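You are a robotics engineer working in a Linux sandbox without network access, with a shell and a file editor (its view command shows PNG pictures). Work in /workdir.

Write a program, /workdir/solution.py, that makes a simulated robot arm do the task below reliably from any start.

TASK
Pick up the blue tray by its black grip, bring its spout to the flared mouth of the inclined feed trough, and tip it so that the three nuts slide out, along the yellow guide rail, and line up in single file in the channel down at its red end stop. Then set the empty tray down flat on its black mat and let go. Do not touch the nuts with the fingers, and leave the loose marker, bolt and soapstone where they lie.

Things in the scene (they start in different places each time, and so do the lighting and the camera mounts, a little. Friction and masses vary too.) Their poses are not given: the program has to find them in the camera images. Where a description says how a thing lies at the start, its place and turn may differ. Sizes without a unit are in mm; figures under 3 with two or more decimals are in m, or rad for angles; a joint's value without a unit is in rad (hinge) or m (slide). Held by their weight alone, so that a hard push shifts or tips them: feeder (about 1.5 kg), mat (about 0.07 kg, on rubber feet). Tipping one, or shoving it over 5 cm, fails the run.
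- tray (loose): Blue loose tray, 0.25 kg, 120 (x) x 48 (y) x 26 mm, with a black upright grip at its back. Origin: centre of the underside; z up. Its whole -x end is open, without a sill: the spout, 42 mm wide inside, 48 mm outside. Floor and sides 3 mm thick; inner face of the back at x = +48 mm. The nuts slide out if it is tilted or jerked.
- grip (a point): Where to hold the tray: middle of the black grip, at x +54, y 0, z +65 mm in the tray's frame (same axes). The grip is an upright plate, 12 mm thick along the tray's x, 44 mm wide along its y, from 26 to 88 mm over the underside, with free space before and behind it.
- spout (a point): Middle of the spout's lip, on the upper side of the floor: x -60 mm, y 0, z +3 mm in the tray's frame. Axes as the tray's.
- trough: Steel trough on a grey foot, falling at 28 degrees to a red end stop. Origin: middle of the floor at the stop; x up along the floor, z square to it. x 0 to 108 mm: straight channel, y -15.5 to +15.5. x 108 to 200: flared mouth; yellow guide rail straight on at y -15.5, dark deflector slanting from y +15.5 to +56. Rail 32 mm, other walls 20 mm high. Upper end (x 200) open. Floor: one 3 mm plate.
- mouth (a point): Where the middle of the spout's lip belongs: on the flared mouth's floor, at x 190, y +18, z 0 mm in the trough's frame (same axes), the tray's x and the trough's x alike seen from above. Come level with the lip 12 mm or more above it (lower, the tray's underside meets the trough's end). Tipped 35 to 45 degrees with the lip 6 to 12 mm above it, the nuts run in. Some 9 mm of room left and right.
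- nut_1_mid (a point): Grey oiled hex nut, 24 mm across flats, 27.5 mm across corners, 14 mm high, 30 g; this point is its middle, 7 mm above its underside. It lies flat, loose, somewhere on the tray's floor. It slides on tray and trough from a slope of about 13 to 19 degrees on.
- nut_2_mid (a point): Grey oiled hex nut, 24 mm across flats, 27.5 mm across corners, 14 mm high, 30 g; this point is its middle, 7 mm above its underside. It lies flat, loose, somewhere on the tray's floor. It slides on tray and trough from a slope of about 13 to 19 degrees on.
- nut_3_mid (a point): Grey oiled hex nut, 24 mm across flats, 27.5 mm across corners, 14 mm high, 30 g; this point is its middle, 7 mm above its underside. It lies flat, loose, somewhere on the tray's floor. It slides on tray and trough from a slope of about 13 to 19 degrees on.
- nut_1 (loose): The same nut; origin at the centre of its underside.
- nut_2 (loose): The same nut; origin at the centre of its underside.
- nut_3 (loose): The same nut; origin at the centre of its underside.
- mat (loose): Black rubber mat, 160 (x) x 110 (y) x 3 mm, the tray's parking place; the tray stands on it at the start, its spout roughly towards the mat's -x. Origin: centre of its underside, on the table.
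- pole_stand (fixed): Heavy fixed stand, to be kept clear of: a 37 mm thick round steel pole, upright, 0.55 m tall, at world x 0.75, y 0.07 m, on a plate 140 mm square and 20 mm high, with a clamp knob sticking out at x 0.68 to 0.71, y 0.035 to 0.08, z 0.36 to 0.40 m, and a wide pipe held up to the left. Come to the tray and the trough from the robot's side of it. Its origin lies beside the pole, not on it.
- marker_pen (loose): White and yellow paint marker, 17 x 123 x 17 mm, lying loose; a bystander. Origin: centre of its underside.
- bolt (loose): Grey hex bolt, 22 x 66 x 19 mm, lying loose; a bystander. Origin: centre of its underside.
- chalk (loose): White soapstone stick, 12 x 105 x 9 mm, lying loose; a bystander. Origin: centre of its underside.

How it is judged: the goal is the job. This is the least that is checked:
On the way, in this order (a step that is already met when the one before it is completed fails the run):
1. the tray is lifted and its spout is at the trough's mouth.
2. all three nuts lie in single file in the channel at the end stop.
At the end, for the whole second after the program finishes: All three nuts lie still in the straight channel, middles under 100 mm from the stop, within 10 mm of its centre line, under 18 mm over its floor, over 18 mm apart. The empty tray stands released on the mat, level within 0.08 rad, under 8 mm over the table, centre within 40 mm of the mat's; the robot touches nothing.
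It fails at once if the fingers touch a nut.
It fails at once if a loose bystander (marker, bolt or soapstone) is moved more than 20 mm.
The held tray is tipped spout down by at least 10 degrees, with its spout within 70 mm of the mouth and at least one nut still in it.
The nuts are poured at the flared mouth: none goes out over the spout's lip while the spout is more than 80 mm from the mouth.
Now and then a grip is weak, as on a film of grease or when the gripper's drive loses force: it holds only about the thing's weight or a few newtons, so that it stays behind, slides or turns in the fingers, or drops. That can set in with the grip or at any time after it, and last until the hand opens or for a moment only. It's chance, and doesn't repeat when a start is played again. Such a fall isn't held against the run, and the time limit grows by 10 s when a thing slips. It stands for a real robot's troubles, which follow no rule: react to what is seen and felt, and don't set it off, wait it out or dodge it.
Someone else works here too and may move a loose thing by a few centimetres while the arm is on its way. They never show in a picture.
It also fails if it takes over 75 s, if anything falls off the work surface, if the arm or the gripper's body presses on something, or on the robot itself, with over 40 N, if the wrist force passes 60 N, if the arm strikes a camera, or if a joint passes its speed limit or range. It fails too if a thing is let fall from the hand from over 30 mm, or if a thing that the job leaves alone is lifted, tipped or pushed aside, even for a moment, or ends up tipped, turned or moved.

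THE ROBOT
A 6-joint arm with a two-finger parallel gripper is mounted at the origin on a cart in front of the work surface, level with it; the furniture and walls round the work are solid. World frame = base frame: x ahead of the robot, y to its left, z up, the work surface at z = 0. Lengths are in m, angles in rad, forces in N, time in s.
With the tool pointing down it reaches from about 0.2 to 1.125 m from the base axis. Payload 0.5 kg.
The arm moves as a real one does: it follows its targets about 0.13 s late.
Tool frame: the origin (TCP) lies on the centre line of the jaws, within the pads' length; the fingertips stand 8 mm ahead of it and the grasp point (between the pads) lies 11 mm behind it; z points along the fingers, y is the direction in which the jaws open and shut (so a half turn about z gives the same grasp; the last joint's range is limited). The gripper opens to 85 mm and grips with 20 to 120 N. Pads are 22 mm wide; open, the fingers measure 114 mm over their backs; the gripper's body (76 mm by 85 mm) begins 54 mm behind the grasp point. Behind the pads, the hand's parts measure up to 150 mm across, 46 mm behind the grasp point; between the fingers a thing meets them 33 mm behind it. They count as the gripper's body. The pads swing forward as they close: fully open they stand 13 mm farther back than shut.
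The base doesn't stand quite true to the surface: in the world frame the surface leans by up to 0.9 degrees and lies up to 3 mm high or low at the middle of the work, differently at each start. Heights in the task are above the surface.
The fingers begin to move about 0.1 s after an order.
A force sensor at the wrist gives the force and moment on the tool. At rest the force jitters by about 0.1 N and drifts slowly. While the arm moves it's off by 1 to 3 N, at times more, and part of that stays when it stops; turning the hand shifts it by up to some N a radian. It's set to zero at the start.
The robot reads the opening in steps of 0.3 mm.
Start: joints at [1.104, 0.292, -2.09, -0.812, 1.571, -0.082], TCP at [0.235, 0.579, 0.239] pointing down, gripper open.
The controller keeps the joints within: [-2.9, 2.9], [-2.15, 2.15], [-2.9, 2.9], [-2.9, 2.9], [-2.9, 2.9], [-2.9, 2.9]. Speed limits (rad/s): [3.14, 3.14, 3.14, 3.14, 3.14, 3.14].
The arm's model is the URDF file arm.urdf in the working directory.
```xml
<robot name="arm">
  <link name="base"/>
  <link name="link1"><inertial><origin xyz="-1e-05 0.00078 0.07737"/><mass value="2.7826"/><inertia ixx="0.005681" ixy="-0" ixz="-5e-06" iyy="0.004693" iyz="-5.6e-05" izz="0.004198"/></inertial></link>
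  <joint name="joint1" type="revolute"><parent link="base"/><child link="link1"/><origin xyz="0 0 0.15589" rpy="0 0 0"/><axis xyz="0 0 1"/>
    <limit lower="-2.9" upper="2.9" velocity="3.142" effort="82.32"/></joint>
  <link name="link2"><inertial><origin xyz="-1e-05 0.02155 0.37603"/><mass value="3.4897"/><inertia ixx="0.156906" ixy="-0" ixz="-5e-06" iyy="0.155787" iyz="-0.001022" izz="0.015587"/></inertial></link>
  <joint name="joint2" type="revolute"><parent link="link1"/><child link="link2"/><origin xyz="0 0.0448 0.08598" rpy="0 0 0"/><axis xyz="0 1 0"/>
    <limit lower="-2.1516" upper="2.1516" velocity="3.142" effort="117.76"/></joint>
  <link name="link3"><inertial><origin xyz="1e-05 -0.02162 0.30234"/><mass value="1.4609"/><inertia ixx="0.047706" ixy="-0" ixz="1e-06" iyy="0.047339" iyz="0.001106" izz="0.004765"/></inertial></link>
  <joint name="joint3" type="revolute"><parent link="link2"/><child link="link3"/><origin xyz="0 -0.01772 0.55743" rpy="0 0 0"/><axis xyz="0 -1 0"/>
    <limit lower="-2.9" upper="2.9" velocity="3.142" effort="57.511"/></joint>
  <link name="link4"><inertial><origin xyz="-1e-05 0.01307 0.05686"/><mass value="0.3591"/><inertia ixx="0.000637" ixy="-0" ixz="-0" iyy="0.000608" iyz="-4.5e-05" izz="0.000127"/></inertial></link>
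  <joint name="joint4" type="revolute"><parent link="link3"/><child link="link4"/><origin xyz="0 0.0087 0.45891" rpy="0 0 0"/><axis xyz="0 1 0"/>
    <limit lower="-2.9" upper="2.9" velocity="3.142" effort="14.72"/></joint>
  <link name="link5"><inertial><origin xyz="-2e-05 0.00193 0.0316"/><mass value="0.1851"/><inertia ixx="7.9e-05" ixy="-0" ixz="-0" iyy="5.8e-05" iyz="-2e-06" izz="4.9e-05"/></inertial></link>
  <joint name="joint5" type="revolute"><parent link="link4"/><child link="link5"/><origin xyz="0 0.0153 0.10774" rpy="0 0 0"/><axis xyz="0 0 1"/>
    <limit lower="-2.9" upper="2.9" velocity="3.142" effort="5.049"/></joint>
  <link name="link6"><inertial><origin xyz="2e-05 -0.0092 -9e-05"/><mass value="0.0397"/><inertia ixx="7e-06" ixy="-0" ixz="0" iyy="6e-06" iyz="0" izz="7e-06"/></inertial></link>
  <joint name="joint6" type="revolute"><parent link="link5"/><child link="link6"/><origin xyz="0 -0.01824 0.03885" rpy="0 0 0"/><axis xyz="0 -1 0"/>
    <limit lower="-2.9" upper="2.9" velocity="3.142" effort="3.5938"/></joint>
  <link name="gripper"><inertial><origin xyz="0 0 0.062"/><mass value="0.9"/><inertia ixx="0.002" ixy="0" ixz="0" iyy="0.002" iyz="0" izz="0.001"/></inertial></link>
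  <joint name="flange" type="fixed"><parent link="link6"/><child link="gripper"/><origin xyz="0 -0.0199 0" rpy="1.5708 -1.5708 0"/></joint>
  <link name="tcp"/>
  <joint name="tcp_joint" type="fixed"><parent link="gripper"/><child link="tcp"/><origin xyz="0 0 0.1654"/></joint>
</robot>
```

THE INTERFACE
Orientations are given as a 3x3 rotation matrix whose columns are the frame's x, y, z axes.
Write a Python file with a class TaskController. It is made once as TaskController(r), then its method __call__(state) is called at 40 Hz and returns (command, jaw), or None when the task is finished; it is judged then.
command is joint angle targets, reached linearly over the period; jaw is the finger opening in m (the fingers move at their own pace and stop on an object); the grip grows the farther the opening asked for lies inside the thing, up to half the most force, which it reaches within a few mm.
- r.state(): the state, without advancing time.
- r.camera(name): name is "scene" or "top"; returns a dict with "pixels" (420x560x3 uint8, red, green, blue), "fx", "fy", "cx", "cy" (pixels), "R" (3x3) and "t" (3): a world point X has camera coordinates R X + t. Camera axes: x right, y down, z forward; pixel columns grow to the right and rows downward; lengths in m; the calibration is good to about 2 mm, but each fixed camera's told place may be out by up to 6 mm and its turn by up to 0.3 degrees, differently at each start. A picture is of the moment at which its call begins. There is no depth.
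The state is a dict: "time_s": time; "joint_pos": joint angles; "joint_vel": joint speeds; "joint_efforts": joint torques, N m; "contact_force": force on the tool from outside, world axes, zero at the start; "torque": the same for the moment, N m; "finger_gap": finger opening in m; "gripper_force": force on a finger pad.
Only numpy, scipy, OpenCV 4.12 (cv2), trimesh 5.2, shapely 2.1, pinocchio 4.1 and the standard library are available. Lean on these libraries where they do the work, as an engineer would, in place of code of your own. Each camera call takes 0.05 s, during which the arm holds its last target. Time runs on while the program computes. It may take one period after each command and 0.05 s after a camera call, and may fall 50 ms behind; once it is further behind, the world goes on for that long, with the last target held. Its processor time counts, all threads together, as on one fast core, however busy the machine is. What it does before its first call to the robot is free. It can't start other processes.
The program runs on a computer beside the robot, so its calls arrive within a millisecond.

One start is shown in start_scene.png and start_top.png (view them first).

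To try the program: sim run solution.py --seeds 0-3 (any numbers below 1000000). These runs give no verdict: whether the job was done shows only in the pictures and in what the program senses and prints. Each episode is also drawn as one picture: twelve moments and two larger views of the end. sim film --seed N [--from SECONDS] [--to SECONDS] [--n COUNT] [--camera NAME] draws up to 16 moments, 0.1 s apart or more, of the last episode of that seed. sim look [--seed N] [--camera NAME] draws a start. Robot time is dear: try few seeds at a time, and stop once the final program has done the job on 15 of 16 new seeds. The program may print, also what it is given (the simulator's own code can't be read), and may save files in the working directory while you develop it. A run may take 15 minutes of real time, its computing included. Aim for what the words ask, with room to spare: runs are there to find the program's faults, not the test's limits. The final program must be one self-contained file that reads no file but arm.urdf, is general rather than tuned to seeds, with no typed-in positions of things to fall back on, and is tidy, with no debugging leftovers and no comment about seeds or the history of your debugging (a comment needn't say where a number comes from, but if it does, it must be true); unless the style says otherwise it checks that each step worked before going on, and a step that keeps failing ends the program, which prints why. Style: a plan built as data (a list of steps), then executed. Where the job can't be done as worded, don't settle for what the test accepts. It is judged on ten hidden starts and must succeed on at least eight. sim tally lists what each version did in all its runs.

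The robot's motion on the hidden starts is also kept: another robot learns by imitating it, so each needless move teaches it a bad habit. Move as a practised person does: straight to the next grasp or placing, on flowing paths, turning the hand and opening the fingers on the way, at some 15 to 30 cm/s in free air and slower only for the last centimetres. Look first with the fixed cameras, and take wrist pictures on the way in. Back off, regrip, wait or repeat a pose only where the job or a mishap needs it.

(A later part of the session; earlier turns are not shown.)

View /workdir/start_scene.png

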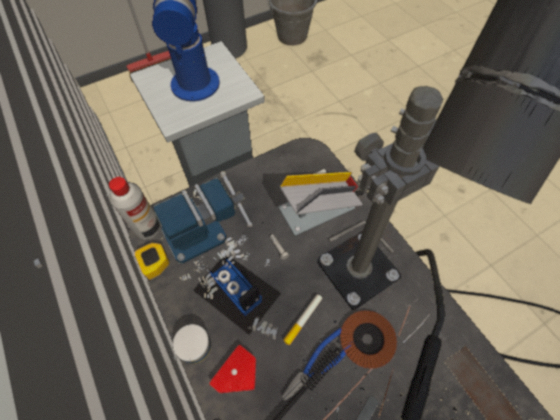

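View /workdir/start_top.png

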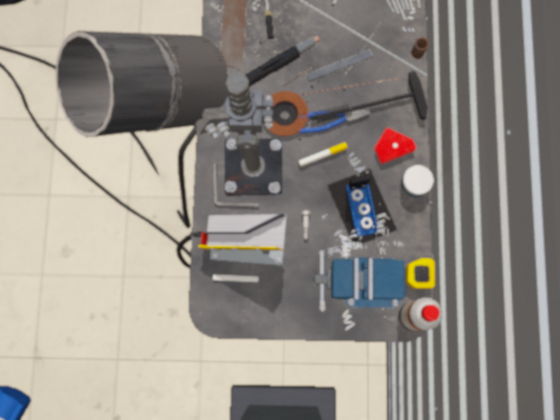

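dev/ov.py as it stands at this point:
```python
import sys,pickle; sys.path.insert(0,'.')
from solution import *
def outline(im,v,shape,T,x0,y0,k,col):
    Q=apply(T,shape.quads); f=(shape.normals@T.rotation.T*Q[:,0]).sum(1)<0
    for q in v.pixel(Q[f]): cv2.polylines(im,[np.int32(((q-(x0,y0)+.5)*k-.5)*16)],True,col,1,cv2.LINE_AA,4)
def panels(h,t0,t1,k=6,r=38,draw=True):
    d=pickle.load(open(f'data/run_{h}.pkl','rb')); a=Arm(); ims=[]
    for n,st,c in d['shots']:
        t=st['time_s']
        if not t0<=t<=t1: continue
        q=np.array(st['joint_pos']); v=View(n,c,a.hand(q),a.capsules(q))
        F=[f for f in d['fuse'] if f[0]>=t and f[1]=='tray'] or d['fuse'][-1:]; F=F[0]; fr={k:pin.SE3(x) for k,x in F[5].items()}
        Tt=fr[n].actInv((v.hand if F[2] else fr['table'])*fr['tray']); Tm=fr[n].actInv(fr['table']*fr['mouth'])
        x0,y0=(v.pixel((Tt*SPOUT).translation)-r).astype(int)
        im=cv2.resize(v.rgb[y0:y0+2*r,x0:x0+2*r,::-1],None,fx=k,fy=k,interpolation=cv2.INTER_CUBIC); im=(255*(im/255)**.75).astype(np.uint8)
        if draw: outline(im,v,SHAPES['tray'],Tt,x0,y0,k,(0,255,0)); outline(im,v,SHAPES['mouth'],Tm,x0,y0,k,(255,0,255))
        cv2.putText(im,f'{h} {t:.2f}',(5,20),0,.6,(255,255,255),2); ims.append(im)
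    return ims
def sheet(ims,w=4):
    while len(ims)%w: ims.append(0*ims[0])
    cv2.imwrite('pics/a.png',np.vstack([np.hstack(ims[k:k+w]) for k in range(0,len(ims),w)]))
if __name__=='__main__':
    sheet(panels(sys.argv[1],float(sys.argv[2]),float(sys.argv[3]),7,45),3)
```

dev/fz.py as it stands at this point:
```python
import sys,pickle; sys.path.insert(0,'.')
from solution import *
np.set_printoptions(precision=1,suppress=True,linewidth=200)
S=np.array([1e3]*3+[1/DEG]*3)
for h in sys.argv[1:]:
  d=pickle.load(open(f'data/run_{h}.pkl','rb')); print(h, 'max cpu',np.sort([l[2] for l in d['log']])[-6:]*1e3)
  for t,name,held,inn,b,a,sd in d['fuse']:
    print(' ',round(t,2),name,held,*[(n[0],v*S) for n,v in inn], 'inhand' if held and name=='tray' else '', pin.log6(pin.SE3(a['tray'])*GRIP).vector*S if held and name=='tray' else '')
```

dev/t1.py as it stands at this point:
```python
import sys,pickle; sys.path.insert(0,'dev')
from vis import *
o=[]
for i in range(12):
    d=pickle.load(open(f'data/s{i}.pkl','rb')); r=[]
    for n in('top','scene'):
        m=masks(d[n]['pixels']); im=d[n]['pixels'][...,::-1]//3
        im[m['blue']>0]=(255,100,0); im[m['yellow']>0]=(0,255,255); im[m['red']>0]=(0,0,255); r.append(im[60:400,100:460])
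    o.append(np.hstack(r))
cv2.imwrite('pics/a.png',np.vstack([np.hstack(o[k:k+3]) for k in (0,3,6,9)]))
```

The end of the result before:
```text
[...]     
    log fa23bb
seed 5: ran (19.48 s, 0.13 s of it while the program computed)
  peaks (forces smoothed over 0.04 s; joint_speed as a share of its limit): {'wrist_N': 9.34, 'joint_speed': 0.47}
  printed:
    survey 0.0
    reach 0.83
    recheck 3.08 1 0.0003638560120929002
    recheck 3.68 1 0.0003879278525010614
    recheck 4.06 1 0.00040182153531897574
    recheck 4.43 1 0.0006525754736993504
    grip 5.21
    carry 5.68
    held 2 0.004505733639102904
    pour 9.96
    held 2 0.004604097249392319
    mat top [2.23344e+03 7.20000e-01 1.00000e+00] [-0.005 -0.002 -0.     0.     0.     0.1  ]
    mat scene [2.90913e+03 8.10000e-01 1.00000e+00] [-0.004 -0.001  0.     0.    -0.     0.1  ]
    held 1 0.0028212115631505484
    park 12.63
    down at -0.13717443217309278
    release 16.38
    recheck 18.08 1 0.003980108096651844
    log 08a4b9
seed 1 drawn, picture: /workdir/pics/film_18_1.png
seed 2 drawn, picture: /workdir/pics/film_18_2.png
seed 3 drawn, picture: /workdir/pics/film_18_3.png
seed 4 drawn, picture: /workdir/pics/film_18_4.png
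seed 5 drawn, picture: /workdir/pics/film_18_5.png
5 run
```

```bash
cd /workdir; python3 dev/plot.py fa23bb 4.5 9; python3 dev/fz.py fa23bb 7499b5 26d616 08a4b9; sim film --seed 4 --from 5 --to 8.5 --n 16
```

View /workdir/pics/b.png

View /workdir/pics/film_18_4.png

```text
fa23bb max cpu [  8.6   9.    9.3   9.5  11.5 106.8]
  0.54 tray False ('t', array([ 2.2,  0.1,  0.1, -0.1,  0.1, -0.4])) ('s', array([ 2.5, -0.7, -1.2,  0.4,  0.5,  0.1]))  
  0.79 mouth False ('t', array([ 1.6,  8.4,  1.4, -0.4, -0. ,  0.5])) ('s', array([ 1.1,  3.8, -1.7,  0.3, -0.1,  0.8]))  
7499b5 max cpu [  8.7   9.8  10.   10.6  14.4 137.3]
  0.58 tray False ('t', array([ 4.4,  0.7,  0.6,  0.1,  0.3, -1.3])) ('s', array([ 7.3, -8.4, -5.9,  0.7,  0.1, -1.4]))  
  0.83 mouth False ('t', array([-0.7, -3.5, -0. , -0.2,  0.2, -1.3])) ('s', array([-0.7, -3.7,  0.3, -0.3,  0.3, -1.3]))  
  8.61 tray True ('t', array([-1.6, -2. , -0.1, -1.8,  0.2,  0.6])) ('s', array([-1.8, -0.1,  1.1, -0.9,  0.9, -0. ])) inhand [-0.1 -1.2 -0.7 -0.1 -0.   0.3]
  9.58 tray True ('t', array([-3.9,  1. ,  0.1,  0.2,  0.1,  1.3])) ('s', array([ 0.6,  0.2, -0.6, -0.5,  0.1, -0.3])) inhand [-0.1 -1.2 -1.1 -0.1 -0.2  0.4]
  11.83 tray True ('s', array([-0.9,  0.2, -0.1,  0.7,  0.6, -0.1])) inhand [-0.1 -1.2 -1.1  0.2 -0.   0.3]
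26d616 max cpu [  8.7   9.1  10.4  12.5  14.3 128.6]
  0.57 tray False ('t', array([ 2.9, -1.7,  1. ,  0. ,  0.4,  2.7])) ('s', array([-2.8, -1.6,  1.5, -0.7,  0.1,  3.7]))  
  0.82 mouth False ('t', array([-0. ,  3.2,  2.3,  0.4,  1. , -0.7])) ('s', array([ 1.9,  3.1, -2.9,  0.5,  0.7, -0.7]))  
  8.62 tray True ('t', array([-3.1, -3.2, -0.5, -1.1,  0.3,  0.2])) ('s', array([-1.4, -0.5, -0.3, -1. , -0.2,  0.5])) inhand [-0.1 -2.5 -2.  -0.2 -0.1  0.2]
  9.6 tray True ('t', array([-0.3, -1. , -0. , -0.3,  0.4,  0.2])) ('s', array([-0.7, -0.6, -0.2, -0.7, -0.1,  0.1])) inhand [-0.1 -3.2 -2.  -0.3 -0.2  0.2]
  11.85 tray True ('s', array([ 0. , -1. ,  0.4,  0.7,  1.9, -0.7])) inhand [ 0.3 -3.7 -3.3  0.  -0.1  0.2]
  16.9 tray False ('s', array([-0.2, -0.7, -0.3, -0.1, -1.3,  0.1]))  
08a4b9 max cpu [  9.5   9.5  10.1  10.4  14.5 141.5]
  0.58 tray False ('t', array([ 4.9,  1.5,  1.8, -0.2,  1.4, -1. ])) ('s', array([ 6.9, -3.6, -1.6,  0.7, -0.4, -0.2]))  
  0.83 mouth False ('t', array([-0.1, -1.4, -0.3, -0.4,  0.6, -2.1])) ('s', array([-0.4, -0.9,  1.3,  0.7,  0.5, -1.3]))  
  9.28 tray True ('t', array([ 0.2,  1.7,  0.4, -0.1, -0.1, -1.3])) ('s', array([ 3.1,  2.1, -0.7, -2. ,  0.7, -1. ])) inhand [ 0.1  2.4 -1.6  0.  -0.3 -0.6]
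  10.36 tray True ('t', array([-2.7, -1.6,  0. , -0.4,  0. , -1.8])) ('s', array([-1.4, -0.7,  0.3, -1. , -0. ,  0.6])) inhand [ 0.1  1.9 -1.4 -0.  -0.1 -0.7]
  12.63 tray True ('s', array([-0.9, -1. ,  0.6, -0.2,  0.8,  1.5])) inhand [ 0.2  1.7 -1.2  0.3  0.1 -0.7]
picture: /workdir/pics/part_0_4.png
```

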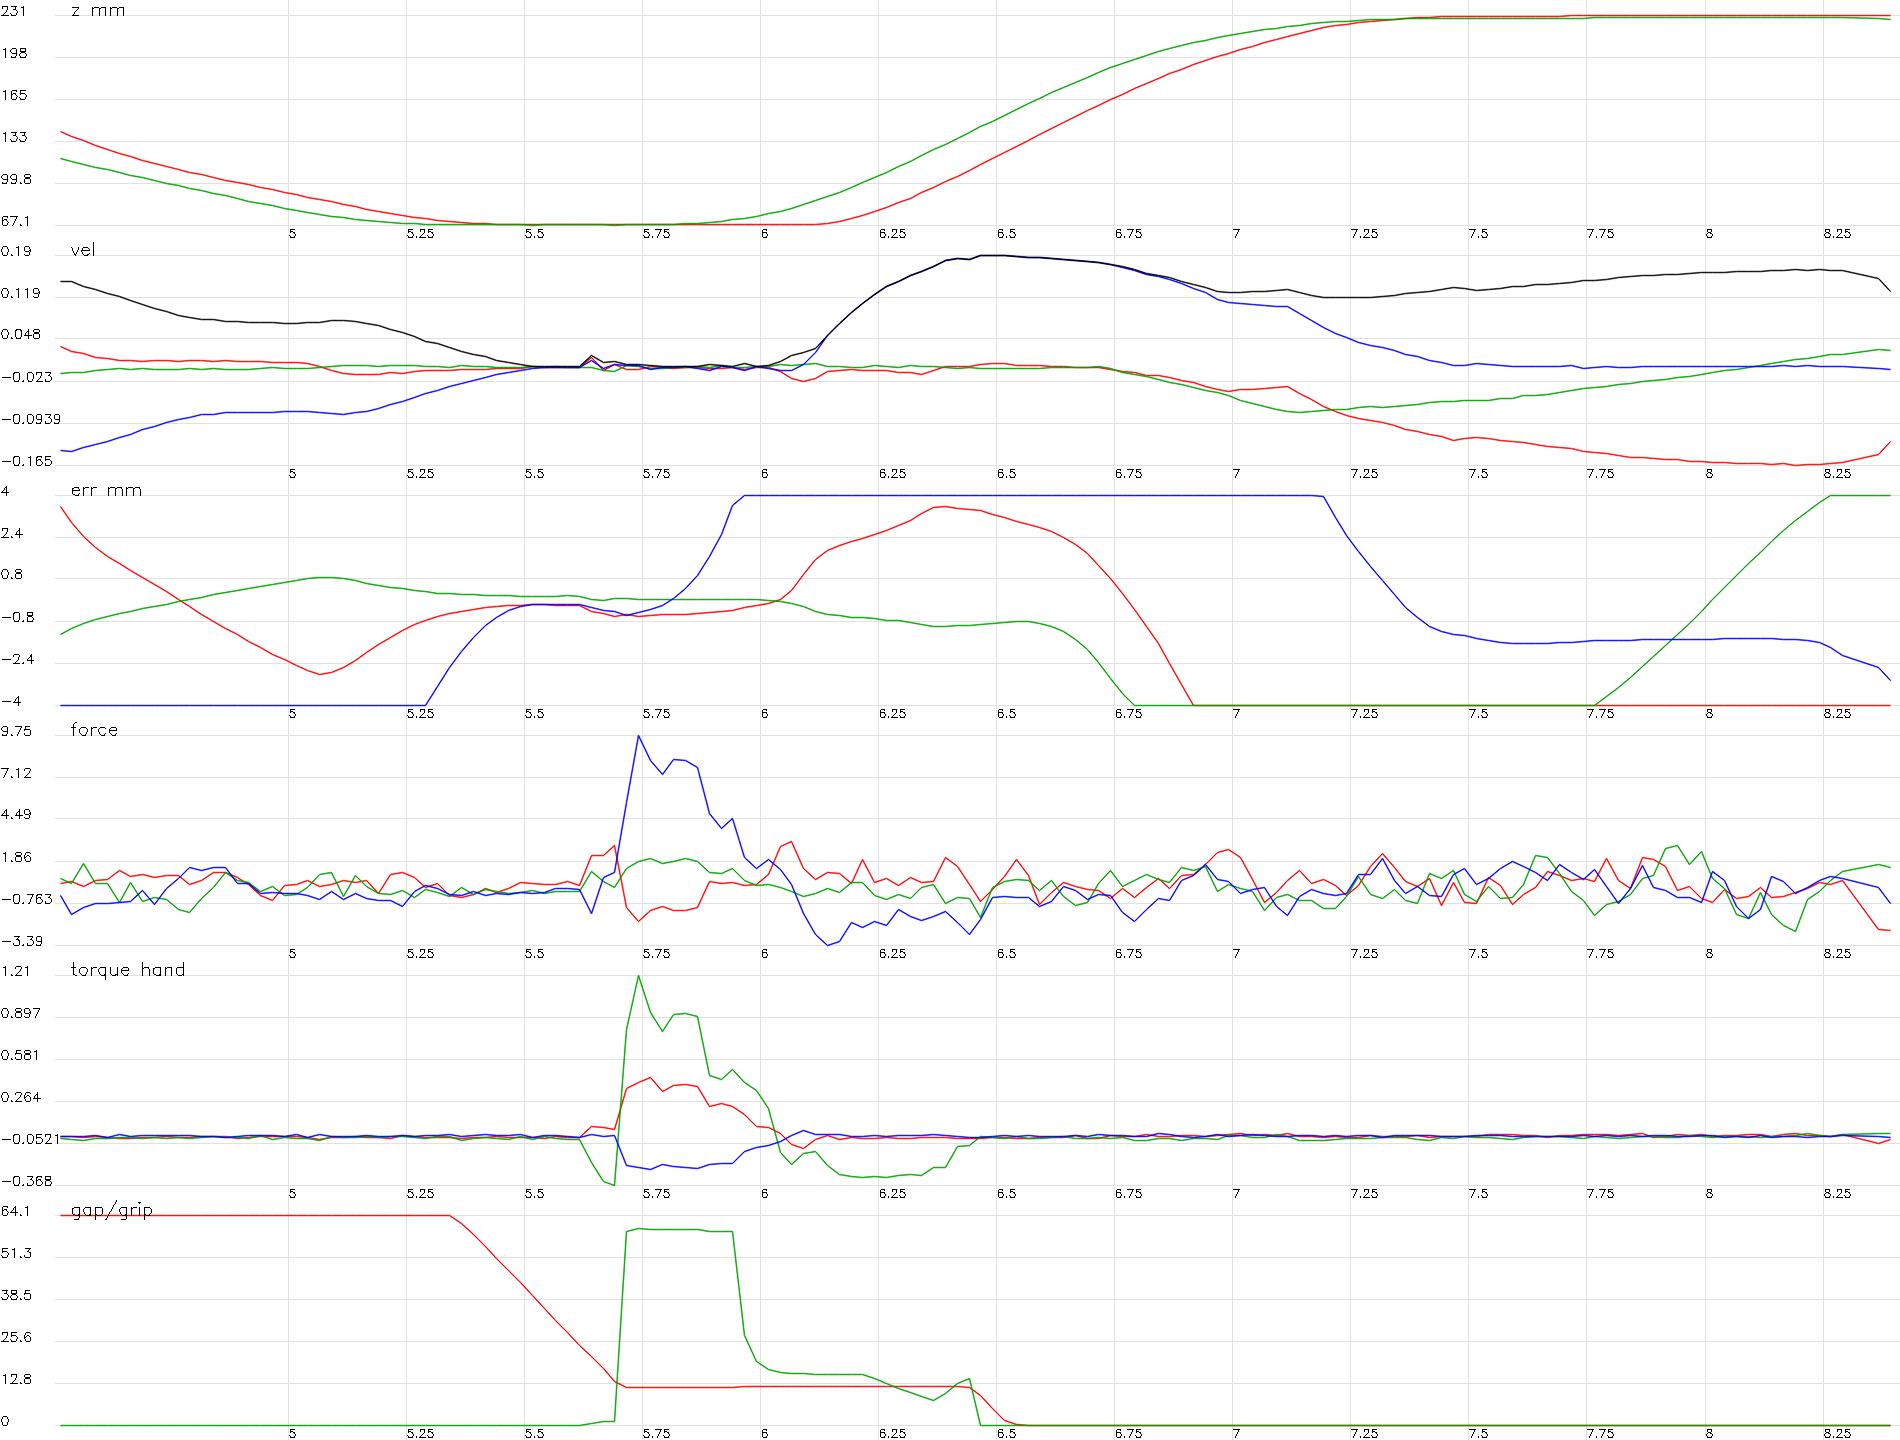

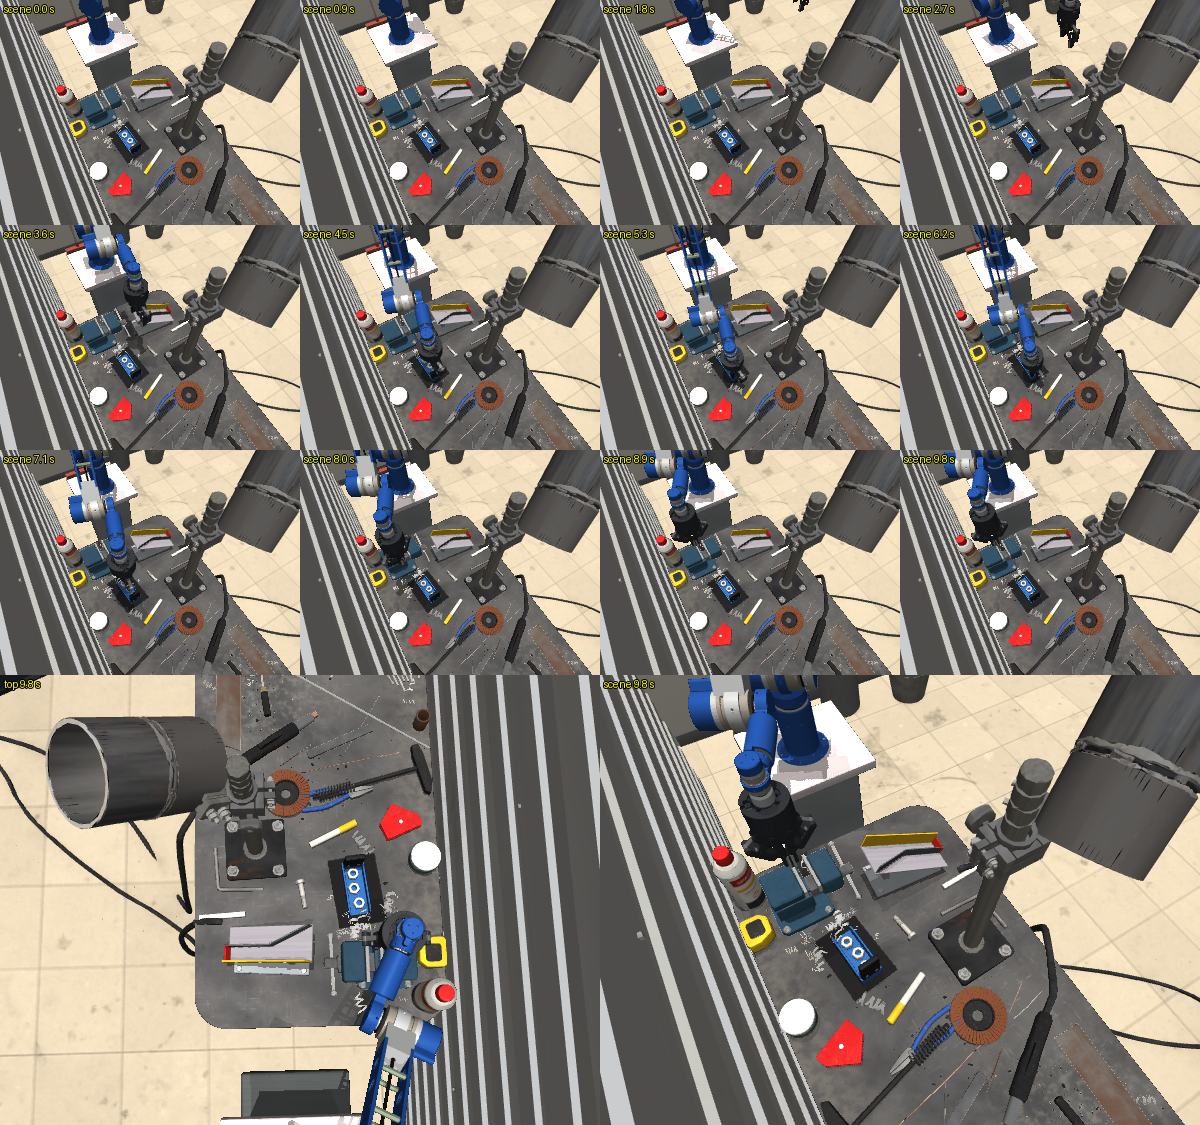

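```bash
cd /workdir; cat > dev/end.py <<'E'
import sys,pickle; sys.path.insert(0,'.'); sys.path.insert(0,'dev')
from ov import *
rows=[]
for h in sys.argv[1:]:
    d=pickle.load(open(f'data/run_{h}.pkl','rb')); fr={k:pin.SE3(x) for k,x in d['fuse'][-1][5].items()}; r=[]
    for n,st,c in d['shots'][-3:]:
        v=View(n,c,None,[]); x0,y0=(v.pixel(fr[n].actInv(fr['table']*fr['mouth']*CHANNEL)*np.array([.12,.01,0]))-(55,28)).astype(int)
        im=cv2.resize(v.rgb[y0:y0+56,x0:x0+110,::-1],None,fx=6,fy=6,interpolation=cv2.INTER_CUBIC); cv2.putText(im,f"{h} {st['time_s']:.1f}",(5,20),0,.6,(0,255,0),2); r.append(im)
    rows.append(np.hstack(r))
cv2.imwrite('pics/a.png',np.vstack(rows))
E
python3 dev/end.py 9b5476 7499b5 26d616 f6267e 08a4b9; python3 dev/plot.py 08a4b9
```

View /workdir/pics/a.png

View /workdir/pics/b.png

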